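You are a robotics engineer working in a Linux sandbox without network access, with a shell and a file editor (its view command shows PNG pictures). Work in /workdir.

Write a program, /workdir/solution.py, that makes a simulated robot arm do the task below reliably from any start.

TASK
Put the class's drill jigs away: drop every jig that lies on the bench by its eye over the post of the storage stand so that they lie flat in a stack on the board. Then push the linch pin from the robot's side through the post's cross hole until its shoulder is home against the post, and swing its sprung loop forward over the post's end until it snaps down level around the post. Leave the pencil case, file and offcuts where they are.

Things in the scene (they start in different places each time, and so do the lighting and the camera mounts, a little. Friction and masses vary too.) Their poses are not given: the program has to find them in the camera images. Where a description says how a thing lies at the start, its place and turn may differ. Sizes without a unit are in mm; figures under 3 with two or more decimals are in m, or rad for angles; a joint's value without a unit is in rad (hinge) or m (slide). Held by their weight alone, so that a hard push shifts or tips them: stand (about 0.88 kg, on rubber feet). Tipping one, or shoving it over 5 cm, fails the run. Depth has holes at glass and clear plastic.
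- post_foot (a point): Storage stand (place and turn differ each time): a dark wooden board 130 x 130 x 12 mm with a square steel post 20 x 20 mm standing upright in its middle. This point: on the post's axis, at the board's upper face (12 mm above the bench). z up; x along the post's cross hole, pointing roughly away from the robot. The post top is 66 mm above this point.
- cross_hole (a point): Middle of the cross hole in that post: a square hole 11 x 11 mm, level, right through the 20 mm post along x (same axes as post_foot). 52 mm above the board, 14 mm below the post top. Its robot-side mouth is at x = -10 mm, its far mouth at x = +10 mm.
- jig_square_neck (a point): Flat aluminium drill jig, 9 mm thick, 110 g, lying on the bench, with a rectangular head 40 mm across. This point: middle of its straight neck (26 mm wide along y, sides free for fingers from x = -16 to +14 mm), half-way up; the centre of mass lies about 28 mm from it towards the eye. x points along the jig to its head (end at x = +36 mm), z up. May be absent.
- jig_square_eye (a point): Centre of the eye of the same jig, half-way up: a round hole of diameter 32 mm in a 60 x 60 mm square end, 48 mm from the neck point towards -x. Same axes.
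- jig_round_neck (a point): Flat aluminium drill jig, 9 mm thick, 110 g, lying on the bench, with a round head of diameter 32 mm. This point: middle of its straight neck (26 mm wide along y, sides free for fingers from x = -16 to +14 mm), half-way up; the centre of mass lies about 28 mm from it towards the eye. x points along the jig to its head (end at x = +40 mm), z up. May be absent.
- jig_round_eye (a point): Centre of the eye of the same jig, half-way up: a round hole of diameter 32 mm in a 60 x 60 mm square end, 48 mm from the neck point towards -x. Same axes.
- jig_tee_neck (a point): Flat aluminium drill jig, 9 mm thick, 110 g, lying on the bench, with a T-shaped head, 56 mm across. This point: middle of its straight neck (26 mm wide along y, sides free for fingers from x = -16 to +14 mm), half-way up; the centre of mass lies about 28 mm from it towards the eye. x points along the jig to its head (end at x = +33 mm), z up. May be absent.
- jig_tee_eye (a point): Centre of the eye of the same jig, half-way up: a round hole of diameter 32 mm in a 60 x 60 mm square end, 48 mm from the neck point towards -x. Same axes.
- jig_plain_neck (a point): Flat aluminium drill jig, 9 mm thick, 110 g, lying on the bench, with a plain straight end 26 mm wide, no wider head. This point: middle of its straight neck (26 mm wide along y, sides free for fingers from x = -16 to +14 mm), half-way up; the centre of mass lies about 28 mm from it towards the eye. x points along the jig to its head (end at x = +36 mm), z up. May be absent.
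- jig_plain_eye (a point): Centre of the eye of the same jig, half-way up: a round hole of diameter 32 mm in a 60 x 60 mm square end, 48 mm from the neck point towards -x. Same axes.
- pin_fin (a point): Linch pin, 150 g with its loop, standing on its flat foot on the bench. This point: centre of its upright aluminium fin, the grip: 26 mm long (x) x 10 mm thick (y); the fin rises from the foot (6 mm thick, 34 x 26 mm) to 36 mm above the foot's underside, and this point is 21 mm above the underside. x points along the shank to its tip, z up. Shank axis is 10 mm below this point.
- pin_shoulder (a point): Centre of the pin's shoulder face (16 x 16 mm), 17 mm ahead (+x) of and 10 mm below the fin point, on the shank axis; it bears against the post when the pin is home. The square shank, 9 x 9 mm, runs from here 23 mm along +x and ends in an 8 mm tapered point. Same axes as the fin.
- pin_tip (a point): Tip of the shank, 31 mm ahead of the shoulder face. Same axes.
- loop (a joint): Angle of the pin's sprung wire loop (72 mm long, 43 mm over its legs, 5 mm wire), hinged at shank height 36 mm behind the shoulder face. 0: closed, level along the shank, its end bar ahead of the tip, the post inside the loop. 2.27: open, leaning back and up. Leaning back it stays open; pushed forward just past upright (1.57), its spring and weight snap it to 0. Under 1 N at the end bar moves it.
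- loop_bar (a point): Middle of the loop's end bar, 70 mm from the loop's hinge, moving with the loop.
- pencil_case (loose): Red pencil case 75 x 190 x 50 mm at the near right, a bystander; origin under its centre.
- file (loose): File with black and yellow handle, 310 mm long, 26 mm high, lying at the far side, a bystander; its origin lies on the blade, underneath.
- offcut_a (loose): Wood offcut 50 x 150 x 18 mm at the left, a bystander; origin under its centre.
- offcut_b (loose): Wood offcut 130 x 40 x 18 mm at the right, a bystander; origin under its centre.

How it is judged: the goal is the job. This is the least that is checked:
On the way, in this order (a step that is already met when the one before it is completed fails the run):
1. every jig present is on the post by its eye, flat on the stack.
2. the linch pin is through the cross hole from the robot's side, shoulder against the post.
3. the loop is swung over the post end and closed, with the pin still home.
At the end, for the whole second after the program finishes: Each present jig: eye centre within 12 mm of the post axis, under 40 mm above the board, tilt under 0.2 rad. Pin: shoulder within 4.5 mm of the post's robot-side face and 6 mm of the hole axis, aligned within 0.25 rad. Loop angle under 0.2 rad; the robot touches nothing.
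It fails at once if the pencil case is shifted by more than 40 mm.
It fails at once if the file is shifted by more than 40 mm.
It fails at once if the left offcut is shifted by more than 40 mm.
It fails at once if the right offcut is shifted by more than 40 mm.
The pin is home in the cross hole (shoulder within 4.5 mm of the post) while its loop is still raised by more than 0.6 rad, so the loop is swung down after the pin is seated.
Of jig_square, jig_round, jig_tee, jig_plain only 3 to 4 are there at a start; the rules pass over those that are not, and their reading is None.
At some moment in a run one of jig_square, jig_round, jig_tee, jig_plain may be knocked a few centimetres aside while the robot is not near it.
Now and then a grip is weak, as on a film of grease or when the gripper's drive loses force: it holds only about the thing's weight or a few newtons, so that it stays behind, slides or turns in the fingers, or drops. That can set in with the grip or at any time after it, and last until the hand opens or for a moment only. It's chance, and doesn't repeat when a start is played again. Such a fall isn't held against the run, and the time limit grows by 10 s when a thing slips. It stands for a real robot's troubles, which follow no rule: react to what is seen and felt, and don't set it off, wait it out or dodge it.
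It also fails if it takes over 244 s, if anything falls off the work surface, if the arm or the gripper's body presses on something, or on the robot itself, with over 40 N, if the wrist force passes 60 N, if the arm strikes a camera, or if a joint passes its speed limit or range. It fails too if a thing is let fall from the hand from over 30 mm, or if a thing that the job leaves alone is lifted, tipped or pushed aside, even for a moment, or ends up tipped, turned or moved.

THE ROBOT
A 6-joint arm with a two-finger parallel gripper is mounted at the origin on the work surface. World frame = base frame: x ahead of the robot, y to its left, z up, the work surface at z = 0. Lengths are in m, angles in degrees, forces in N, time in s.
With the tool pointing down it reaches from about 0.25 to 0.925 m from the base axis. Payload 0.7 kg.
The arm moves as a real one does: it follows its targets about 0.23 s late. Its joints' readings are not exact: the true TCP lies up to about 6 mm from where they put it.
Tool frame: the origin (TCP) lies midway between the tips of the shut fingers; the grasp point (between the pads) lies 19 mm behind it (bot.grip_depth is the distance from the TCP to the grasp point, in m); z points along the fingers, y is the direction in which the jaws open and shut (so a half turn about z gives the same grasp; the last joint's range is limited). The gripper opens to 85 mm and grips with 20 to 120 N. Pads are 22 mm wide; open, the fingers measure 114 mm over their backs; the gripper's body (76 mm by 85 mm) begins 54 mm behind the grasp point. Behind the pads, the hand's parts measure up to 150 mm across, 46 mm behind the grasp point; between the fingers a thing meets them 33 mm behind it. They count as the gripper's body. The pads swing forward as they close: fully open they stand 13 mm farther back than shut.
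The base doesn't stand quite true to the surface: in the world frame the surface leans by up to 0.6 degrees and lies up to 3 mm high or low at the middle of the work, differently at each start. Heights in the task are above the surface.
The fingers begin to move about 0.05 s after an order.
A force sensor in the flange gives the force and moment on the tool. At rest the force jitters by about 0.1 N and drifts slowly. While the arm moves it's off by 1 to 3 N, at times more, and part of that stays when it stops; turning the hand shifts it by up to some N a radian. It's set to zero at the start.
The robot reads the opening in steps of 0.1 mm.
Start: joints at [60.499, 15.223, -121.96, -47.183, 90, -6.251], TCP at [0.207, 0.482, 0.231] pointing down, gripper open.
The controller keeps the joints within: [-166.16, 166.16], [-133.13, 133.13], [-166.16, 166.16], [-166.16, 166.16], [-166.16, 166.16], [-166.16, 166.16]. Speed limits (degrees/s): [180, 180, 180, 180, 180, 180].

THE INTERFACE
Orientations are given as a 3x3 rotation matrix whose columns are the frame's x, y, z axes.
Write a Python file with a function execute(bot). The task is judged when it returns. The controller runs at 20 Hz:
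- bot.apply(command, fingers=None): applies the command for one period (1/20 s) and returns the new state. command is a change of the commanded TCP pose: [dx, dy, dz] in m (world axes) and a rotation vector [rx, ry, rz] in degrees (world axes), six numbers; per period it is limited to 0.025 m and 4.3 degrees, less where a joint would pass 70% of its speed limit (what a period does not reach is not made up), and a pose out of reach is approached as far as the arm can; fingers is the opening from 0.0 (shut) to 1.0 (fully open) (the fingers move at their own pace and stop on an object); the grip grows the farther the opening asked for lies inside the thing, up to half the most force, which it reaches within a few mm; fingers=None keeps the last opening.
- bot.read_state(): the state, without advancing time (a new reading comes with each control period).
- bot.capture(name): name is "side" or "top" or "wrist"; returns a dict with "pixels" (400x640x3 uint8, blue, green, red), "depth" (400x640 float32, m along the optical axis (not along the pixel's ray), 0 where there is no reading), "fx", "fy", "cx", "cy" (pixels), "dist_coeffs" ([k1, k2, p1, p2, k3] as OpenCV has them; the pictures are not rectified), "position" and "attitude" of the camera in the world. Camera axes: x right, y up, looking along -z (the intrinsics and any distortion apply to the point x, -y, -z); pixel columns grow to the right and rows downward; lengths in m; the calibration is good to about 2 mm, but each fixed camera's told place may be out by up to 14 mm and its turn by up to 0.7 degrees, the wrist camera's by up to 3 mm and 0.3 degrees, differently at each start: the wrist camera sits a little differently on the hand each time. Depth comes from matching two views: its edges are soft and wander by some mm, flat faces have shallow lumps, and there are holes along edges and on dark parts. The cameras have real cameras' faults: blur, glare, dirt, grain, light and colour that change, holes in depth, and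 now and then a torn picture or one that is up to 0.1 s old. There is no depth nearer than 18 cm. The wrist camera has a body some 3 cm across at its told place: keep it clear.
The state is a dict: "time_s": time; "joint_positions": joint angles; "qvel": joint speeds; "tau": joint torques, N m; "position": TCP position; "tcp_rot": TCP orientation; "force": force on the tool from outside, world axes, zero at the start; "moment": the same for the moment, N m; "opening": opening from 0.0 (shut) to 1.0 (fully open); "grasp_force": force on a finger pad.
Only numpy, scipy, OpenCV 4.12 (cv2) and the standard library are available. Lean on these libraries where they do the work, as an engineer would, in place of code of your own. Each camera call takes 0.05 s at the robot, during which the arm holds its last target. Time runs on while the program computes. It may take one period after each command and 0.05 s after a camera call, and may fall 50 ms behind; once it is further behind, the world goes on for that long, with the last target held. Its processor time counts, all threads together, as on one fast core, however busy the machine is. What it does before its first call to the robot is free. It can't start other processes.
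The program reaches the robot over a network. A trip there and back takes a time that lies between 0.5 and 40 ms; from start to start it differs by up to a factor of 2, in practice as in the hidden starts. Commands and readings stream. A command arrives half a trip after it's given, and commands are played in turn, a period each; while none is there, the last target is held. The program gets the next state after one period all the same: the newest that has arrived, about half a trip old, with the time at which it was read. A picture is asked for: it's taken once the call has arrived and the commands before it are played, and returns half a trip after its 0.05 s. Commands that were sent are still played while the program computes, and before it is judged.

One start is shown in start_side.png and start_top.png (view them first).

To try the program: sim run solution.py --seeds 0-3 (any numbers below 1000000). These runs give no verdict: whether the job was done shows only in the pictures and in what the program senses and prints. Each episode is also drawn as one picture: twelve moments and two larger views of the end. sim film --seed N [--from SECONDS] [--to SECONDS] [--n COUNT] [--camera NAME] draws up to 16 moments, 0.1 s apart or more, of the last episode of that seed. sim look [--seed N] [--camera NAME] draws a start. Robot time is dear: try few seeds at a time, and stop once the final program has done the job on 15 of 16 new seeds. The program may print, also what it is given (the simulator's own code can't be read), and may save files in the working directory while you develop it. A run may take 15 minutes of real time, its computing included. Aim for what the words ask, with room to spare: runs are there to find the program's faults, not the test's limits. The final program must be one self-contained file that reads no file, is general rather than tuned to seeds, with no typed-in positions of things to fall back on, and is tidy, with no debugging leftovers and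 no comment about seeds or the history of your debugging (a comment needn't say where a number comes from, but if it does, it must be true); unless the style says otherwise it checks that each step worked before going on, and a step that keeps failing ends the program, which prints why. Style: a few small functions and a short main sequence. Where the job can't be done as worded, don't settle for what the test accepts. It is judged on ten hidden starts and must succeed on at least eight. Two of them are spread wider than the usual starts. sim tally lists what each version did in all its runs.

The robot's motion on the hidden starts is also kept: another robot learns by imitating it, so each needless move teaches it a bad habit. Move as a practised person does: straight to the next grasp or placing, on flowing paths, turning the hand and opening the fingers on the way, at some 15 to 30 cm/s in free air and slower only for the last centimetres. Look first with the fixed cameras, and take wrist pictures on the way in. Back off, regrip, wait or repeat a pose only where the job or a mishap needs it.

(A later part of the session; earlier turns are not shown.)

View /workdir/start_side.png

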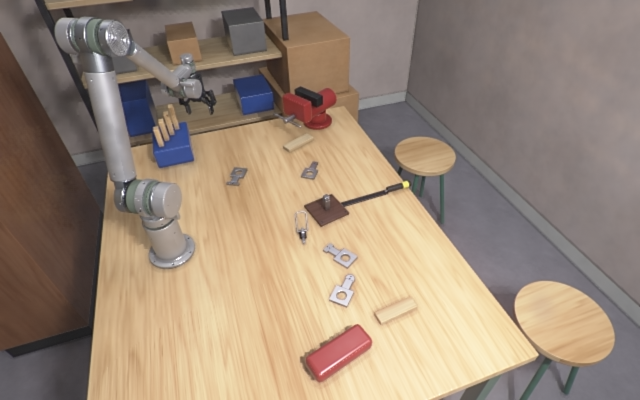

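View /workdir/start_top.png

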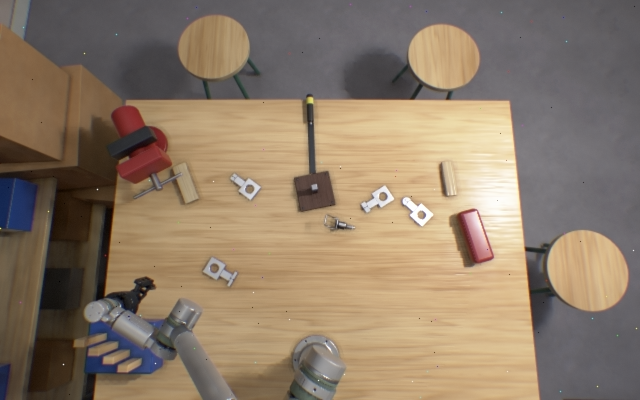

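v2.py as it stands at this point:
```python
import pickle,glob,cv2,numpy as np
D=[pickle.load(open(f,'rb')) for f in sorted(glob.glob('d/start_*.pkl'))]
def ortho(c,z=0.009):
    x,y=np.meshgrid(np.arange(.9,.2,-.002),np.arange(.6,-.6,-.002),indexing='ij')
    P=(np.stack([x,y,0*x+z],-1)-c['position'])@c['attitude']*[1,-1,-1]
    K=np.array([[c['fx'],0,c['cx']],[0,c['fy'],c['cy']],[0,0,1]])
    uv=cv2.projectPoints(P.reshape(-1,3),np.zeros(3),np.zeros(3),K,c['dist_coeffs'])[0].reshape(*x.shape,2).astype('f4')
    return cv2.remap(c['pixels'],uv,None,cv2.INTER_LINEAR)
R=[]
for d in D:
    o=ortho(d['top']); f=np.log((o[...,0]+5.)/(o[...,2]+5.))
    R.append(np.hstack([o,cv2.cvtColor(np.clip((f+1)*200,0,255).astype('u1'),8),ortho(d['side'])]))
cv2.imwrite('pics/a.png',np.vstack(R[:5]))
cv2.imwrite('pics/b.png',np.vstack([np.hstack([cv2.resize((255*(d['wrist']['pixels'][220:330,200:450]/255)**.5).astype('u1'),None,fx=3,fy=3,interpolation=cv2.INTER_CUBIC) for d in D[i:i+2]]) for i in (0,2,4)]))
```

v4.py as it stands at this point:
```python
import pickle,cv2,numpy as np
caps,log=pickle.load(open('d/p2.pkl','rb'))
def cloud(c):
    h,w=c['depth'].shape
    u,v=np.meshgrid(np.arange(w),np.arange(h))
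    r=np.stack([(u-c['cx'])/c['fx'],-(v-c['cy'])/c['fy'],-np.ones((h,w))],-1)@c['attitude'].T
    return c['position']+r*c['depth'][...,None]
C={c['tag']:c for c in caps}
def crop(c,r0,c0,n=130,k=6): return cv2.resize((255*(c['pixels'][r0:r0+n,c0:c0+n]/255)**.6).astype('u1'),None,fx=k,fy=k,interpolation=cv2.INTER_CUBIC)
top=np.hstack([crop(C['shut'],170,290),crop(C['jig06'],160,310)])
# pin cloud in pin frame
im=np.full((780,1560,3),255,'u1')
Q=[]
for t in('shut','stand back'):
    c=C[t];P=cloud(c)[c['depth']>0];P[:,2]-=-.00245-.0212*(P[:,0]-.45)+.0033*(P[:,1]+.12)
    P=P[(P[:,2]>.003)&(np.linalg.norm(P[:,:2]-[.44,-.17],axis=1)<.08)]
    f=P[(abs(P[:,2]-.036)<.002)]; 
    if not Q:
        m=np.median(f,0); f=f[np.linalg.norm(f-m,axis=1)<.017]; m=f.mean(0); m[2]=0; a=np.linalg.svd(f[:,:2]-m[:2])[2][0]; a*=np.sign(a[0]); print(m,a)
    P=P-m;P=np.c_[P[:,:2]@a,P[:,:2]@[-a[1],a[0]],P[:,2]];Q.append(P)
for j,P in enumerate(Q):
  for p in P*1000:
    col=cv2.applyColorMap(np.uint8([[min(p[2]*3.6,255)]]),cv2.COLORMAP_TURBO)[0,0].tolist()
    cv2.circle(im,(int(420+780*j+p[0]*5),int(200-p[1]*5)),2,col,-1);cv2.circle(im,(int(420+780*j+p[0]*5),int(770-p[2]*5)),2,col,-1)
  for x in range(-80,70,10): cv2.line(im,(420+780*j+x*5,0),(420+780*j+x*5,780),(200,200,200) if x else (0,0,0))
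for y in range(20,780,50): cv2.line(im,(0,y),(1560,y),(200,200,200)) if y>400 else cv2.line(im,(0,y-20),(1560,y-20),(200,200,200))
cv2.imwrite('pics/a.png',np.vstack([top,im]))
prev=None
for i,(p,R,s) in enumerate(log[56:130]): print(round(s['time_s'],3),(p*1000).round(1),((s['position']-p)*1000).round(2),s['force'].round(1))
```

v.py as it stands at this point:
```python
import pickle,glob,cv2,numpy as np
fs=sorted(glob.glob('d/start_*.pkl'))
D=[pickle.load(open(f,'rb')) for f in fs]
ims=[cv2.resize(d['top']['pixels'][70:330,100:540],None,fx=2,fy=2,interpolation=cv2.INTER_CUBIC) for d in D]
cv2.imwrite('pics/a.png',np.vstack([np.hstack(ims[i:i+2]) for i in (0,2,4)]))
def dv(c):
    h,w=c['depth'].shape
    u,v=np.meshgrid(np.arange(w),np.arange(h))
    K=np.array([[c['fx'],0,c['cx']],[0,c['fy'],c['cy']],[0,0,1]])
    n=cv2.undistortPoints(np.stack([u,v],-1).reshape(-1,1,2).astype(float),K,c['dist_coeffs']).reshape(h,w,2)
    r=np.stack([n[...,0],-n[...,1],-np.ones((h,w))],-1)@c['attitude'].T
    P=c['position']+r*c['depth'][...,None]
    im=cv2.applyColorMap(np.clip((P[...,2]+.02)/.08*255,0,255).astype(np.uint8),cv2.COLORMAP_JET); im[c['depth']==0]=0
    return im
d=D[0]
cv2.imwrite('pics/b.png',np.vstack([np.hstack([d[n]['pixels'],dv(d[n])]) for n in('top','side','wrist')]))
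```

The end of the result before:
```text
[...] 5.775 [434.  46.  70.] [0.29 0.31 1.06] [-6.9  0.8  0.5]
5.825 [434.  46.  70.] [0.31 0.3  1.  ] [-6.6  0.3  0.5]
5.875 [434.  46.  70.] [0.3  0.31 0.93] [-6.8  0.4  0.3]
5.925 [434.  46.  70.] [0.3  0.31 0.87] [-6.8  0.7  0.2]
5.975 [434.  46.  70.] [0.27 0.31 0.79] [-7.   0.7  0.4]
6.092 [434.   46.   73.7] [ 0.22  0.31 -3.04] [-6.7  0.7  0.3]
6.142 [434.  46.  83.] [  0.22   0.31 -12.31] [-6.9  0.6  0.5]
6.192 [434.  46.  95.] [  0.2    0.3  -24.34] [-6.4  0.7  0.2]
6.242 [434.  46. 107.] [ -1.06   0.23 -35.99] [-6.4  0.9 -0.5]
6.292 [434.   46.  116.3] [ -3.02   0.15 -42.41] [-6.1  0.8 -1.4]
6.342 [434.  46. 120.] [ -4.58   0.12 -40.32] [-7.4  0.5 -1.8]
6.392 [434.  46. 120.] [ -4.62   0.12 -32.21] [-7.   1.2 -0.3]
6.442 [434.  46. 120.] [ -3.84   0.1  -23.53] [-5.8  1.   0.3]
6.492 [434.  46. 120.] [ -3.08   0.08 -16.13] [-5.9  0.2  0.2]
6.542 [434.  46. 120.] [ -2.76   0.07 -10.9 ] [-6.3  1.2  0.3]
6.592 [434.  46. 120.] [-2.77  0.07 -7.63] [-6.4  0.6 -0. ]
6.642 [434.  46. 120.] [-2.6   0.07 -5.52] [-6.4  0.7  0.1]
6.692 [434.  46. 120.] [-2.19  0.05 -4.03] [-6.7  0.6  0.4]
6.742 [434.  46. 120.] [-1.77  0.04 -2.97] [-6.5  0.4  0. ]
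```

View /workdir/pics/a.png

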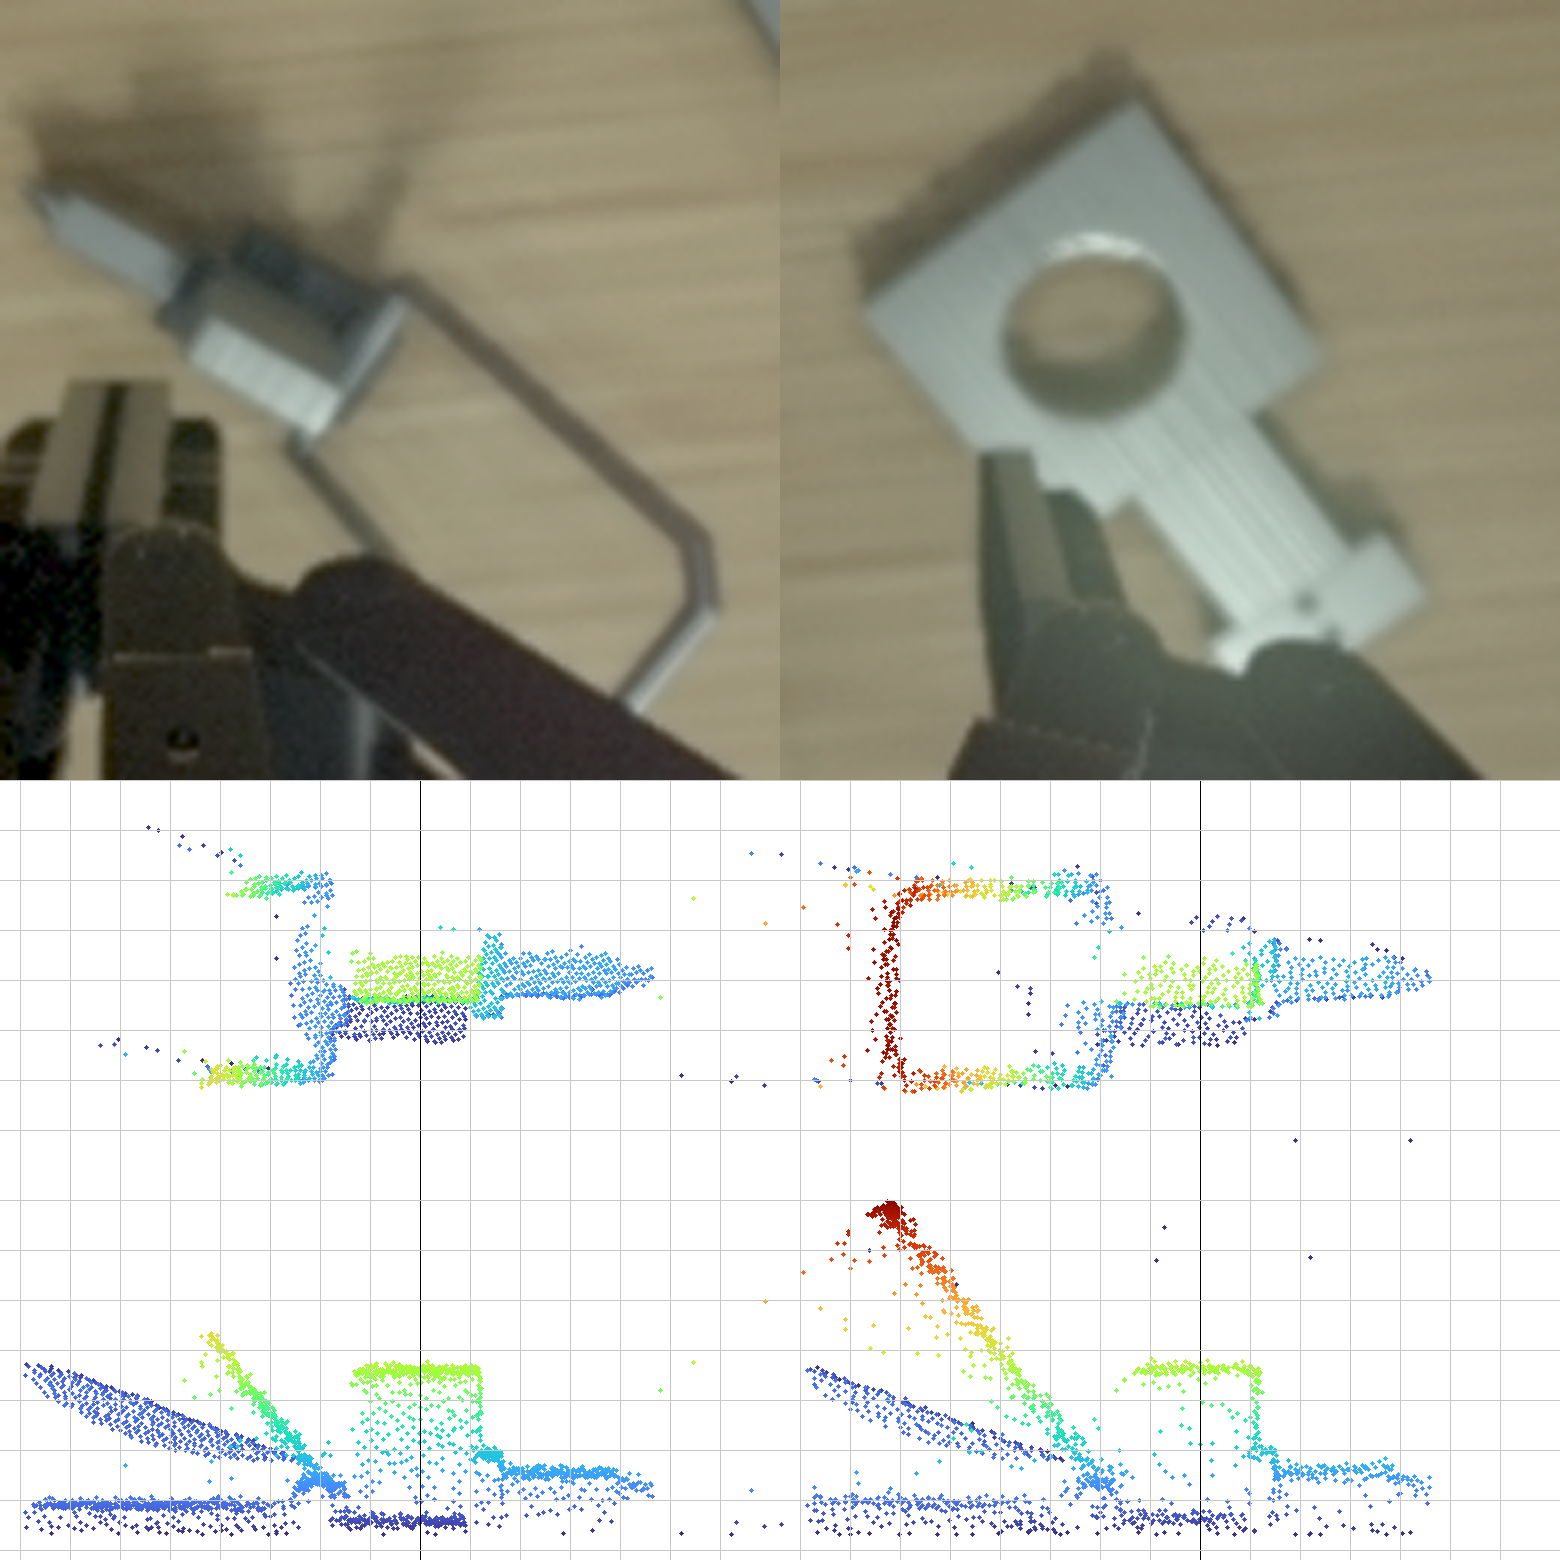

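```bash
cd /workdir; cat > p1.py <<'E'
"""Stack the drill jigs on the stand's post, push the linch pin home and close its loop.

Poses are 4x4 matrices with z up. The frames are laid out so that the hand grips a thing
with its own x along the thing's x, which puts the wrist camera over the working end:
  hand:  at the TCP, x towards the wrist camera
  jig:   under the middle of the neck, x towards the eye
  pin:   under the middle of the fin, x towards the tip
  stand: at the foot of the post, x along the cross hole
"""
import cv2
import numpy as np
from scipy.optimize import least_squares
from scipy.spatial import cKDTree
from scipy.spatial.transform import Rotation

MM = 0.001
DEG = np.pi / 180
PERIOD = 0.05

JIG_THICK, EYE_X = 9 * MM, 48 * MM
BOARD_THICK, POST_TOP, POST_HALF, HOLE_Z = 12 * MM, 66 * MM, 10 * MM, 52 * MM
SHANK_Z, SHOULDER_X, TIP_X, HINGE_X = 11 * MM, 17 * MM, 48 * MM, -19 * MM
LOOP_LENGTH, LOOP_OPEN = 70 * MM, 2.27


class Failure(Exception):
    """A step that cannot be done."""


# ---------------------------------------------------------------- poses and shapes

def pose(x=0.0, y=0.0, z=0.0, yaw=0.0, roll=0.0, pitch=0.0):
    """Turn by yaw about z, then lean about the parent frame's x and y."""
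    m = np.eye(4)
    m[:3, :3] = cv2.Rodrigues(np.array([roll, pitch, 0.0]))[0] @ cv2.Rodrigues(np.array([0.0, 0.0, yaw]))[0]
    m[:3, 3] = x, y, z
    return m


def numbers(m):
    """The six numbers that pose() takes."""
    roll, pitch = -np.arcsin(m[1, 2]), np.arcsin(m[0, 2])
    flat = pose(roll=roll, pitch=pitch).T[:3, :3] @ m[:3, :3]
    return np.r_[m[:3, 3], np.arctan2(flat[1, 0], flat[0, 0]), roll, pitch]


def carry(m, points):
    return np.asarray(points) @ m[:3, :3].T + m[:3, 3]


def within(m, points):
    return (np.asarray(points) - m[:3, 3]) @ m[:3, :3]


def apart(a, b):
    return np.linalg.norm(a[:2, 3] - b[:2, 3])


def wrap(angle):
    return (angle + np.pi) % (2 * np.pi) - np.pi


def edges(corners, z, step=2.0):
    """Points and outward normals along an anticlockwise polyline given in mm."""
    rows = []
    for a, b in zip(np.array(corners[:-1], float), np.array(corners[1:], float)):
        length = np.linalg.norm(b - a)
        normal = (b - a)[::-1] * (1, -1) / length
        for t in np.linspace(2.5 / length, 1 - 2.5 / length, int(length / step)):
            rows.append([*(a + t * (b - a)) * MM, z * MM, *normal, 0])
    return np.array(rows)


def square(half):
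    return [(half, -half), (half, half), (-half, half), (-half, -half), (half, -half)]


def grid(xs, ys, zs, step):
    axes = [np.linspace(lo, hi, 1 + int(np.ceil((hi - lo) / step))) for lo, hi in (xs, ys, zs)]
    return np.stack(np.meshgrid(*axes), -1).reshape(-1, 3) * MM


def on_jig(x, y, margin=0.0):
    end = (abs(x - EYE_X) < 30 * MM + margin) & (abs(y) < 30 * MM + margin)
    neck = (abs(x + 7 * MM) < 29 * MM + margin) & (abs(y) < 13 * MM + margin)
    return (end | neck) & (np.hypot(x - EYE_X, y) > 16 * MM - margin)


def loop_points(angle):
    wire = np.vstack([grid((0, 68), (y, y), (0, 0), 1.5) for y in (-19, 19)] + [grid((70, 70), (-17, 17), (0, 0), 1.5)])
    return carry(pose(HINGE_X, 0, SHANK_Z, pitch=-angle), wire + (0, 0, -1.5 * MM))


RIM = np.array([[np.cos(a), np.sin(a), 0] for a in np.arange(0, 360, 9) * DEG])
JIG_EDGES = np.vstack([
    edges([(-14, -13), (18, -13), (18, -30), (78, -30), (78, 30), (18, 30), (18, 13), (-14, 13)], 9),
    np.hstack([RIM * 16.5 * MM + (EYE_X, 0, JIG_THICK), -RIM])])
JIG_FACE = np.array([p for p in grid((-30, 78), (-27, 27), (9, 9), 4) if on_jig(p[0], p[1], -3 * MM)])
STAND_EDGES = np.vstack([edges(square(65), 0, 3.0), edges(square(10), 66, 1.5)])
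BOARD_FACE = np.array([p for p in grid((-56, 56), (-56, 56), (0, 0), 7) if np.hypot(p[0], p[1]) > 46 * MM])
SHANK_EDGES = edges([(17, -4.5), (40, -4.5), (48, -1), (48.1, 1), (40, 4.5), (17, 4.5)], 13, 1.0)
PIN_BODY = np.vstack([
    grid((-13, 13), (-5, 5), (36, 36), 1.5), grid((-13, 13), (-5, -5), (6, 36), 2), grid((-13, 13), (5, 5), (6, 36), 2),
    grid((13, 13), (-5, 5), (19, 36), 2), grid((-17, 10), (-13, 13), (6, 6), 2), grid((13, 17), (-8, 8), (11, 19), 2),
    grid((17, 41), (-4.5, 4.5), (15.5, 15.5), 1.5), grid((41, 47), (-2, 2), (13, 13), 1.5),
    grid((-22, -17), (-19, 19), (13, 13), 2)])
PIN_OPEN = cKDTree(np.vstack([PIN_BODY, loop_points(LOOP_OPEN)]))


# ---------------------------------------------------------------- seeing

class View:
    """One picture, with its camera's geometry."""

    def __init__(self, shot):
        self.origin = shot["position"]
        self.axes = shot["attitude"] * (1, -1, -1)
        self.focal = np.array([shot["fx"], shot["fy"]])
        self.centre = np.array([shot["cx"], shot["cy"]])
        self.lens = np.asarray(shot["dist_coeffs"], float)
        self.depth = shot["depth"]
        colour = shot["pixels"].astype(np.float32)
        self.light = colour.mean(2)
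        colour = cv2.GaussianBlur(colour, (0, 0), 0.8) + 6
        self.metal = np.log(colour[..., 0] / colour[..., 2])      # grey metal is bluer than wood

    def project(self, points):
        p = (points - self.origin) @ self.axes
        xy = p[..., :2] / np.maximum(p[..., 2:], 0.01)
        r2 = (xy ** 2).sum(-1, keepdims=True)
        k1, k2, _, _, k3 = self.lens
        return xy * (1 + r2 * (k1 + r2 * (k2 + r2 * k3))) * self.focal + self.centre

    def cloud(self, pixels=None, stride=2):
        """World points of the wrist camera's pixels that have depth."""
        if pixels is None:
            pixels = np.mgrid[0:640:stride, 0:400:stride].reshape(2, -1).T
        pixels = np.clip(np.round(pixels).astype(int), 0, (639, 399))
        depth = self.depth[pixels[:, 1], pixels[:, 0]]
        rays = np.c_[(pixels - self.centre) / self.focal, np.ones(len(pixels))]
        return (rays * depth[:, None])[depth > 0] @ self.axes.T + self.origin

    def plan(self, image, frame, xs, ys):
        """The image as seen from straight above on the xy plane of a frame."""
        x, y = np.meshgrid(xs, ys, indexing="ij")
        pixels = self.project(carry(frame, np.stack([x, y, 0 * x], -1)))
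        return cv2.remap(image, pixels.astype(np.float32), None, cv2.INTER_LINEAR, borderMode=cv2.BORDER_REPLICATE)


def match(view, image, frame, reach, cell, shape, radius, yaws, least):
    """Poses on a frame's xy plane where the image looks like shape(x, y), best first."""
    n = int(radius / cell)
    xs, ys = (np.arange(-int(r / cell) - n, int(r / cell) + n + 1) * cell for r in reach)
    plan = view.plan(image, frame, xs, ys)
    x, y = np.mgrid[-n:n + 1, -n:n + 1] * cell
    scores = []
    for yaw in yaws:
        c, s = np.cos(yaw), np.sin(yaw)
        template = cv2.GaussianBlur(shape(c * x + s * y, c * y - s * x).astype(np.float32), (0, 0), 0.8)
        scores.append(cv2.matchTemplate(plan, template, cv2.TM_CCOEFF_NORMED))
    scores = np.array(scores)
    best, found = scores.max(0), []
    while best.max() > least:
        i, j = np.unravel_index(best.argmax(), best.shape)
        found.append(frame @ pose(xs[i + n], ys[j + n], 0, yaws[scores[:, i, j].argmax()]))
        SC.append(round(float(best.max()),2))
        cv2.circle(best, (int(j), int(i)), int(55 * MM / cell), 0, -1)
    return found
SC=[]

def match_jigs(view, frame, reach, cell, least):
    middle = 25 * MM
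    found = match(view, view.metal, frame @ pose(z=JIG_THICK), reach, cell, lambda x, y: on_jig(x + middle, y),
                  62 * MM, np.arange(0, 360, 10) * DEG, least)
    return [m @ pose(-middle, 0, -JIG_THICK) for m in found]


WORK, WORK_REACH = pose(0.52), (0.32, 0.56)


def match_stand(view):
    found = match(view, -np.log(view.light + 10), WORK @ pose(z=BOARD_THICK), (0.25, 0.35), 4 * MM,
                  lambda x, y: np.maximum(abs(x), abs(y)) < 65 * MM, 100 * MM, np.arange(-45, 45, 5) * DEG, 0.5)
    return found


def pin_shape(x, y):
    x = x - 10 * MM
    body = (abs(x + 2 * MM) < 19 * MM) & (abs(y) < 11 * MM) | (abs(x - 30 * MM) < 16 * MM) & (abs(y) < 5 * MM)
    loop = (abs(x + 42 * MM) < 25 * MM) & (abs(y) < 22 * MM) & ~((abs(x + 42 * MM) < 19 * MM) & (abs(y) < 16 * MM))
    return body + 0.7 * (loop & ~body)
E
cat > t1.py <<'E'
exec(open('p1.py').read())
import pickle,glob,time
for f in sorted(glob.glob('d/start_*.pkl')):
    d=pickle.load(open(f,'rb'))
    for n in('top','side'):
        t=time.time();v=View(d[n]);SC.clear()
        J=match_jigs(v,WORK,WORK_REACH,4*MM,.45);print(n,'jig',[(s,*(numbers(j)[[0,1,3]]*[1e3,1e3,1/DEG]).round().astype(int).tolist()) for s,j in zip(SC,J)][:7]);SC.clear()
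        J=match_stand(v);print('  stand',[(s,*(numbers(j)[[0,1,3]]*[1e3,1e3,1/DEG]).round().astype(int).tolist()) for s,j in zip(SC,J)][:3]);SC.clear()
        if n=='top':
          for im in (v.metal,-np.log(v.light+10),v.metal-np.log(v.light+10)):
            J=match(v,im,WORK@pose(z=.025),(.27,.45),3*MM,pin_shape,62*MM,np.arange(0,360,10)*DEG,.4);print('  pin',[(s,*(numbers(j)[[0,1,3]]*[1e3,1e3,1/DEG]).round().astype(int).tolist()) for s,j in zip(SC,J)][:6],round(time.time()-t,2));SC.clear()
E
python3 t1.py
```

```text
top jig [(0.95, 588, 310, 60), (0.95, 505, -228, 180), (0.94, 397, 208, 40), (0.71, 636, -227, -80), (0.65, 632, -175, -80), (0.64, 717, 11, 20), (0.62, 591, 171, -70)]
  stand [(0.9, 584, -32, 0)]
  pin [(0.82, 448, 105, 100), (0.73, 592, 321, -120), (0.73, 487, -225, 0), (0.71, 409, 216, -140), (0.68, 706, 3, 170), (0.65, 775, 3, 10)] 0.12
  pin [(0.69, 442, 114, 110), (0.67, 751, 6, 10), (0.64, 436, 369, 100), (0.64, 697, -450, -140), (0.6, 493, -207, 0), (0.6, 697, 15, -10)] 0.17
  pin [(0.79, 445, 111, 110), (0.67, 790, 6, 10), (0.67, 709, 15, -10), (0.64, 490, -216, -10), (0.6, 655, 9, 0), (0.55, 592, 333, -120)] 0.21
side jig [(0.95, 509, -228, 180), (0.86, 404, 193, 50), (0.79, 588, 297, 50), (0.7, 636, -211, -80), (0.7, 719, -8, 10), (0.64, 644, -313, 90), (0.63, 861, 8, 180)]
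  stand [(0.84, 584, -44, 5), (0.56, 436, 188, -40), (0.55, 484, -236, 10)]
top jig [(0.94, 499, -204, 0), (0.92, 535, 184, -140), (0.92, 579, 316, -140), (0.9, 563, -376, 140), (0.7, 763, 27, 160), (0.69, 443, 47, 160), (0.67, 815, 19, 160)]
  stand [(0.87, 588, -12, 5)]
  pin [(0.84, 427, 51, -20), (0.71, 520, 171, 40), (0.69, 778, 21, -10), (0.69, 514, -201, 170), (0.67, 562, 300, 40), (0.66, 724, 30, -10)] 0.1
  pin [(0.76, 658, -435, -170), (0.73, 559, -450, 10), (0.68, 751, 27, -10), (0.6, 409, 327, -70), (0.58, 391, 444, 80), (0.58, 421, 66, -120)] 0.15
  pin [(0.74, 655, -438, -170), (0.7, 751, 27, -10), (0.67, 562, -450, 10), (0.65, 508, -189, 170), (0.65, 424, 54, -20), (0.6, 697, 36, -10)] 0.19
side jig [(0.94, 483, -208, 0), (0.91, 512, 187, -130), (0.91, 551, -380, 140), (0.9, 559, 320, -140), (0.69, 573, 495, 20), (0.67, 821, 4, -170), (0.66, 771, 15, 160)]
  stand [(0.89, 568, -16, 5), (0.62, 524, 312, -45)]
top jig [(0.95, 450, -260, 30), (0.95, 337, 388, 180), (0.94, 571, 348, -10), (0.69, 607, -484, 0), (0.68, 808, -219, -90), (0.67, 705, 53, -20), (0.66, 760, 175, 100)]
  stand [(0.91, 580, 68, -10), (0.52, 312, 348, -5), (0.51, 632, 72, 30)]
  pin [(0.79, 427, -129, 50), (0.76, 652, 63, -10), (0.73, 322, 384, 0), (0.73, 463, -249, -150), (0.72, 586, 342, 170), (0.7, 577, 69, -10)] 0.15
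  pin [(0.65, 739, 54, -20), (0.63, 685, -444, -70), (0.6, 433, -129, 50), (0.56, 790, 36, 160), (0.54, 616, -441, 0), (0.52, 580, 420, -170)] 0.22
  pin [(0.76, 430, -129, 50), (0.66, 721, 57, -20), (0.65, 775, 51, -20), (0.65, 325, 384, 10), (0.62, 685, -447, -70), (0.61, 472, -246, -150)] 0.29
side jig [(0.94, 458, -297, 30), (0.84, 349, 352, 180), (0.83, 583, 308, -10), (0.7, 585, 431, 20), (0.69, 816, -267, -90), (0.68, 717, 9, -20), (0.67, 321, 487, -110)]
  stand [(0.9, 588, 20, -10), (0.62, 324, 316, -10), (0.58, 600, 332, 15)]
top jig [(0.95, 639, -219, -160), (0.95, 505, -376, 40), (0.94, 388, 297, 50), (0.92, 539, 304, 10), (0.68, 840, -369, 100), (0.66, 733, 5, -20), (0.66, 832, -239, -90)]
  stand [(0.9, 604, 0, 5), (0.5, 504, 188, -45)]
  pin [(0.83, 481, 165, 150), (0.73, 697, 9, 0), (0.71, 514, -360, -140), (0.71, 397, 306, -130), (0.7, 619, -222, 20), (0.67, 553, 303, -170)] 0.15
  pin [(0.67, 775, 9, -10), (0.66, 667, -396, -150), (0.64, 616, -423, -130), (0.62, 721, 6, 10), (0.6, 622, -204, 30), (0.55, 598, 3, 70)] 0.21
  pin [(0.7, 484, 165, 160), (0.68, 670, -399, -150), (0.67, 775, 9, -10), (0.64, 616, -426, -130), (0.64, 715, 12, -10), (0.63, 601, 0, 80)] 0.26
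side jig [(0.96, 505, -372, 40), (0.93, 639, -211, -160), (0.89, 384, 305, 50), (0.88, 539, 320, 10), (0.72, 591, 508, 10), (0.7, 297, 531, -110), (0.67, 836, -267, -90)]
  stand [(0.9, 604, 4, 5), (0.59, 560, 332, 5), (0.55, 396, 328, -45)]
top jig [(0.97, 612, -170, -60), (0.94, 429, 412, 180), (0.92, 593, 229, 110), (0.89, 434, -429, 30), (0.66, 781, 12, 180), (0.66, 729, 24, 180), (0.63, 849, 0, 180)]
  stand [(0.87, 572, -28, -10)]
  pin [(0.79, 442, -120, 60), (0.77, 661, 39, -10), (0.75, 616, -183, 120), (0.69, 583, 240, -70), (0.68, 412, 405, 0), (0.68, 589, -30, -120)] 0.1
  pin [(0.71, 439, -108, 70), (0.66, 700, 30, 160), (0.65, 763, 18, 160), (0.64, 688, -432, -130), (0.53, 769, 231, 100), (0.5, 565, -30, 70)] 0.14
  pin [(0.77, 439, -114, 70), (0.68, 703, -438, -150), (0.67, 697, 30, 160), (0.66, 769, 24, -20), (0.59, 445, -402, -150), (0.58, 616, -171, 120)] 0.19
side jig [(0.95, 616, -174, -60), (0.92, 445, -440, 40), (0.81, 588, 227, 100), (0.79, 421, 408, 170), (0.66, 754, 8, 150), (0.66, 681, 468, -170), (0.65, 636, -361, 90)]
  stand [(0.86, 572, -40, -5), (0.55, 584, 252, -45)]
top jig [(0.96, 541, -320, 40), (0.94, 632, 185, 130), (0.91, 443, 364, -10), (0.66, 795, 15, 160), (0.66, 733, 16, -170), (0.66, 815, 12, 10), (0.64, 624, -159, -80)]
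  stand [(0.92, 584, 36, 20), (0.53, 544, -284, -45)]
  pin [(0.86, 445, 150, -10), (0.75, 667, 27, -10), (0.74, 550, -303, -140), (0.7, 598, 33, -170), (0.68, 616, 198, -50), (0.67, 457, 357, 160)] 0.1
  pin [(0.65, 730, 15, 160), (0.63, 664, -444, -170), (0.61, 784, 9, 160), (0.58, 427, -306, 100), (0.58, 448, 153, 0), (0.55, 454, 381, 160)] 0.14
  pin [(0.73, 445, 150, -10), (0.66, 727, 15, 160), (0.64, 790, 15, -20), (0.63, 664, -447, -170), (0.61, 556, -300, -140), (0.54, 466, 363, 150)] 0.19
side jig [(0.89, 541, -320, 40), (0.86, 435, 384, -10), (0.83, 628, 205, 130), (0.66, 641, 423, -110), (0.64, 628, -163, -80), (0.62, 447, 519, -70), (0.62, 861, 28, 170)]
  stand [(0.9, 580, 40, 20), (0.56, 544, -292, -45), (0.55, 632, 232, -45)]
```

```bash
cd /workdir; cat > p2.py <<'E'


def find_bench(view, near):
    """The bench around a place, as a frame on its surface."""
    points = view.cloud(stride=4) - near[:3, 3]
    points = points[(np.hypot(points[:, 0], points[:, 1]) < 0.2) & (abs(points[:, 2] + near[2, 3]) < 0.025)]
    if len(points) < 200:
        raise Failure("the wrist camera does not see the bench")
    rows = np.c_[points[:, :2], np.ones(len(points))]
    plane = np.array([0, 0, np.percentile(points[:, 2], 30)])
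    for band in (6, 4, 3, 2, 2):
        flat = abs(points[:, 2] - rows @ plane) < band * MM
        plane = np.linalg.lstsq(rows[flat], points[flat, 2], rcond=None)[0]
    return pose(*near[:2, 3], near[2, 3] + plane[2], 0, plane[1], -plane[0])


def behind_hand(pixels):
    u, v = pixels.T
    return (v > 230) & (abs(u - 320) < 60 + 1.6 * (v - 230)) | (abs(u - 320) > 310) | (abs(v - 200) > 190)


def find_edges(view, frame, model, reach):
    """For each model point, the strongest edge across it: pixel, its normal, and the strength."""
    pixels = view.project(carry(frame, model[:, :3]))
    along = view.project(carry(frame, model[:, :3] + MM * np.cross((0, 0, 1), model[:, 3:]))) - pixels
    along /= np.linalg.norm(along, axis=1, keepdims=True)
    normal = along[:, ::-1] * (1, -1)
    steps = np.arange(-reach - 1, reach + 1.1, 0.5)
    slope = 0
    for image, gain in ((np.sqrt(view.light + 4) / np.sqrt(np.median(view.light[100:230:4, 220:420:4])), 1.0), (view.metal, GM)):
        profile = sum(cv2.remap(image, (pixels[:, None] + steps[:, None] * normal[:, None] + side * along[:, None]).astype(np.float32),
                                None, cv2.INTER_CUBIC) for side in (-1, 0, 1)) / 3
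        slope = slope + (gain * (profile[:, 3:] - profile[:, :-3])) ** 2
    slope, steps = np.sqrt(slope), steps[:-3] + 0.75
    rows = np.arange(len(model))
    peak = (slope[:, 1:-1] >= slope[:, :-2]) & (slope[:, 1:-1] >= slope[:, 2:])
    best = 1 + (peak * slope[:, 1:-1] / (1 + (steps[1:-1] / reach) ** 2)).argmax(1)
    a, b, c = (slope[rows, best + i] for i in (-1, 0, 1))
    shift = steps[best] + 0.25 * np.clip((c - a) / np.maximum(2 * b - a - c, 1e-6), -1, 1)
    return pixels + shift[:, None] * normal, normal, b * peak.any(1)
GM=0.5

def fit(view, guess, slack, model, face=None, hidden=None, reaches=(7, 3, 2)):
    """Refine a pose on the picture's edges and on the depth of one face.

    slack is how far the guess may be out, in mm and degrees, in the order of pose().
    Returns the pose and the share of the visible edge that agrees with it."""
    slack = np.array(slack) * (MM, MM, MM, DEG, DEG, DEG)
    change = np.zeros(6)
    for reach in reaches:
        frame = guess @ pose(*change * slack)
        pixels, normal, strength = find_edges(view, frame, model, reach)
        seen = ~behind_hand(pixels)
        if hidden is not None:
            seen &= ~hidden(carry(frame, model[:, :3]))
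        weight = np.minimum(strength / 0.08, 1) * seen
        surface = view.cloud(view.project(carry(frame, face))) if face is not None else np.zeros((0, 3))

        def errors(change):
            frame = guess @ pose(*change * slack)
            across = ((view.project(carry(frame, model[:, :3])) - pixels) * normal).sum(1)
            above = (within(frame, surface)[:, 2] - (face[0, 2] if len(surface) else 0)) / MM
            return np.r_[weight * across, 0.5 * above]

        change = least_squares(lambda c: np.r_[np.arcsinh(errors(c) * 6 / reach) * reach / 6, 0.7 * c], change, method="lm", max_nfev=40).x
    good = (abs(errors(change)[:len(model)]) < 1.0) & (weight > 0.4)
    DBG.append((pixels,weight,view.project(carry(guess @ pose(*change * slack),model[:,:3]))))
    return guess @ pose(*change * slack), good.sum() / max(seen.sum(), 0.4 * len(model))
DBG=[]

def fit_pin(view, bench):
    """The pin standing near the origin of a bench frame, from the wrist camera's depth, or None."""
    points = within(bench, view.cloud(stride=1))
    points = points[(np.hypot(points[:, 0], points[:, 1]) < 0.11) & (points[:, 2] > 13.5 * MM) & (points[:, 2] < 72 * MM)]
    points = points[::len(points) // 400 + 1]
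    return points
E
cat > t2.py <<'E'
exec(open('p1.py').read()+open('p2.py').read())
import pickle,glob,time
np.set_printoptions(suppress=True,linewidth=150)
U=[1e3,1e3,1e3,1/DEG,1/DEG,1/DEG]
for f in sorted(glob.glob('d/start_*.pkl')):
    d=pickle.load(open(f,'rb'));v=View(d['top'])
    u,w=np.meshgrid(np.arange(640),np.arange(400))
    ray=np.dstack([(np.dstack([u,w])-v.centre)/v.focal,np.ones_like(u)])
    h=np.where(v.depth>0,v.origin[2]+v.depth*(ray@v.axes[2]),0).astype('f4')
    for k in (8,16,30):
        SC.clear();J=match(v,v.metal+k*h,WORK@pose(z=.025),(.27,.45),3*MM,pin_shape,62*MM,np.arange(0,360,10)*DEG,.4);print(k,'  pin',[(s,*(numbers(j)[[0,1,3]]*[1e3,1e3,1/DEG]).round().astype(int).tolist()) for s,j in zip(SC,J)][:5]);SC.clear()
caps,log=pickle.load(open('d/p2.pkl','rb'))
C={c['tag']:c for c in caps}
for t in ('pin18','pinside','stand back','stand12','stand095','stand90'):
    t0=time.time();v=View(C[t]);b=find_bench(v,pose(.58,.05))
    g=match(v,-np.log(v.light+10),b@pose(z=.012),(.06,.06),2*MM,lambda x,y:np.maximum(abs(x),abs(y))<65*MM,100*MM,np.arange(-45,45,3)*DEG,.4)[0]
    print(t,(numbers(g)*U).round(2))
    for nm,M in (('all',STAND_EDGES),('board',edges(square(65),0,3)),('post',edges(square(10),66,1))):
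        m,q=fit(v,g,(5,5,.5,3,.05,.05),M,BOARD_FACE); print('   ',nm,(numbers(m@pose(z=.066))*U).round(2),round(q,2),round(time.time()-t0,3))
for t in('jig12','jig06','shut15'):
    v=View(C[t]);b=find_bench(v,pose(.46,-.26));SC.clear()
    g=match_jigs(v,b,(.06,.06),2*MM,.5)[0];m,q=fit(v,g,(5,5,5,5,5,5),JIG_EDGES,JIG_FACE);print(t,SC,(numbers(g)*U).round(2),(numbers(m)*U).round(2),q)
E
python3 t2.py
```

```text
8   pin [(0.82, 451, 108, 110), (0.73, 676, 3, 10), (0.72, 592, 321, -120), (0.7, 409, 216, -140), (0.7, 484, -225, 0)]
16   pin [(0.77, 451, 108, 110), (0.71, 592, 321, -120), (0.68, 409, 216, -140), (0.67, 484, -222, 0), (0.64, 592, -39, 10)]
30   pin [(0.71, 451, 108, 110), (0.67, 592, 321, -120), (0.65, 409, 216, -140), (0.64, 592, -39, 10), (0.62, 484, -222, 0)]
8   pin [(0.87, 427, 51, -20), (0.7, 520, 171, 50), (0.69, 514, -201, 170), (0.69, 763, 27, -20), (0.67, 562, 300, 40)]
16   pin [(0.83, 430, 51, -20), (0.69, 520, 171, 50), (0.68, 514, -201, 170), (0.67, 763, 27, -20), (0.66, 562, 303, 40)]
30   pin [(0.78, 430, 51, -20), (0.66, 520, 171, 50), (0.65, 517, -201, 170), (0.64, 589, -15, 10), (0.64, 562, 303, 50)]
8   pin [(0.82, 430, -129, 60), (0.73, 463, -249, -150), (0.72, 322, 384, 10), (0.71, 586, 342, 170), (0.7, 592, 66, -170)]
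16   pin [(0.78, 430, -129, 60), (0.72, 463, -249, -150), (0.7, 322, 384, 10), (0.7, 589, 342, 180), (0.69, 577, 66, 10)]
30   pin [(0.73, 430, -129, 60), (0.69, 463, -249, -150), (0.68, 577, 66, 10), (0.68, 589, 342, 180), (0.68, 319, 387, 10)]
8   pin [(0.89, 484, 165, 160), (0.71, 397, 306, -130), (0.71, 514, -363, -140), (0.7, 622, -222, 20), (0.68, 697, 12, -10)]
16   pin [(0.87, 484, 165, 160), (0.7, 397, 306, -130), (0.69, 622, -222, 20), (0.69, 514, -363, -140), (0.68, 616, -3, -30)]
30   pin [(0.83, 487, 165, 160), (0.68, 616, -3, -30), (0.67, 397, 306, -130), (0.67, 622, -222, 20), (0.66, 514, -363, -140)]
8   pin [(0.85, 445, -117, 60), (0.75, 616, -183, 120), (0.7, 412, 405, 0), (0.69, 580, -36, 10), (0.69, 583, 240, -70)]
16   pin [(0.82, 445, -117, 60), (0.73, 616, -183, 120), (0.71, 412, 405, 0), (0.7, 577, -39, 10), (0.68, 583, 240, -70)]
30   pin [(0.78, 445, -117, 60), (0.71, 577, -39, 10), (0.7, 412, 408, 0), (0.69, 616, -183, 120), (0.65, 583, 240, -70)]
8   pin [(0.86, 445, 150, -10), (0.73, 670, 27, -10), (0.72, 550, -303, -140), (0.71, 595, 33, -170), (0.69, 616, 198, -50)]
16   pin [(0.82, 445, 147, -10), (0.69, 616, 198, -50), (0.69, 595, 33, -170), (0.68, 550, -303, -140), (0.64, 673, 21, 0)]
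30   pin [(0.78, 448, 147, -10), (0.67, 580, 30, 20), (0.67, 616, 198, -50), (0.63, 547, -306, -140), (0.61, 730, 15, 160)]
pin18 [588.25  54.     6.41  -6.    -0.02   1.19]
    all [586.99  53.51  72.5   -7.28  -0.03   1.2 ] 0.96 0.117
    board [587.    53.49  72.49  -7.29  -0.02   1.2 ] 0.96 0.167
    post [586.85  53.82  72.81  -7.03  -0.01   1.19] 0.88 0.227
pinside [584.25  52.05   6.38  -9.    -0.22   1.21]
    all [581.9   51.14  72.83  -7.67  -0.19   1.23] 0.86 0.116
    board [581.76  52.37  72.85  -7.54  -0.22   1.21] 0.84 0.158
    post [582.7   50.47  72.78  -7.43  -0.21   1.21] 0.99 0.197
stand back [588.26  51.99   7.    -6.     0.03   1.23]
    all [586.07  52.11  73.04  -6.91   0.01   1.23] 0.8 0.107
    board [587.06  51.91  72.96  -7.38   0.     1.24] 0.87 0.176
    post [585.87  53.12  73.36  -4.82   0.03   1.23] 0.71 0.256
stand12 [590.26  51.99   7.33  -6.     0.03   1.25]
    all [586.29  51.64  73.51  -7.01   0.     1.22] 0.85 0.115
    board [587.06  51.4   73.3   -7.56   0.01   1.25] 0.92 0.177
    post [585.75  52.33  73.76  -6.1    0.03   1.24] 0.75 0.261
stand095 [592.26  52.     7.29  -6.     0.02   1.25]
    all [587.78  50.97  73.46  -7.44  -0.01   1.24] 0.69 0.142
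    board [587.79  50.99  73.44  -7.49  -0.01   1.26] 0.8 0.216
    post [590.86  51.66  73.76  -6.8    0.02   1.25] 0.38 0.281
stand90 [584.25  48.02   7.55  -6.    -0.11   1.19]
    all [582.34  48.1   73.63  -7.06  -0.12   1.16] 0.73 0.108
    board [583.31  48.13  73.69  -7.43  -0.12   1.19] 0.78 0.144
    post [581.93  47.01  73.82  -7.53  -0.12   1.19] 0.75 0.227
jig12 [0.92] [ 460.35 -276.5    -2.72   30.      0.28    1.18] [ 461.2  -277.55   -2.56   33.46    0.21    1.21] 1.0
jig06 [0.82, 0.59] [ 462.35 -276.5    -2.65   30.      0.25    1.2 ] [ 461.91 -277.71   -2.7    33.34    0.04    0.97] 0.9770992366412213
shut15 [0.94] [ 460.35 -274.5    -3.26   30.      0.19    1.2 ] [ 462.06 -276.71   -3.18   32.97   -0.02    1.28] 0.9831460674157303
```

```bash
cd /workdir; cat > ov.py <<'E'
def overlay(shot,dbgs,k=4,box=(200,60,440,300),gam=.6):
    im=shot['pixels'][box[1]:box[3],box[0]:box[2]]
    im=cv2.resize((255*(im/255)**gam).astype('u1'),None,fx=k,fy=k,interpolation=cv2.INTER_CUBIC)
    for px,w,pr in dbgs:
        for a,ww,b in zip(px,w,pr):
            f=lambda p:tuple(np.round((p-box[:2]+.5)*k-.5).astype(int).tolist())
            if ww>0: cv2.circle(im,f(a),1,(0,0,255) if ww>.4 else (255,0,255),-1)
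            cv2.circle(im,f(b),1,(0,255,0) if ww>0 else (255,128,0),-1)
    return im
E
cat > t3.py <<'E'
exec(open('p1.py').read()+open('p2.py').read()+open('ov.py').read())
import pickle
caps,log=pickle.load(open('d/p2.pkl','rb'))
C={c['tag']:c for c in caps};I=[]
for t in ('stand back','stand12','stand095','stand90'):
    v=View(C[t]);b=find_bench(v,pose(.58,.05))
    g=match(v,-np.log(v.light+10),b@pose(z=.012),(.06,.06),2*MM,lambda x,y:np.maximum(abs(x),abs(y))<65*MM,100*MM,np.arange(-45,45,3)*DEG,.4)[0]
    m,q=fit(v,g,(5,5,.5,3,.05,.05),STAND_EDGES,BOARD_FACE);I.append(overlay(C[t],DBG[-1:],5,(190,60,370,240) if t!='stand90' else (210,20,390,200)))
cv2.imwrite('pics/a.png',np.vstack([np.hstack(I[:2]),np.hstack(I[2:])]))
E
python3 t3.py
```

View /workdir/pics/a.png

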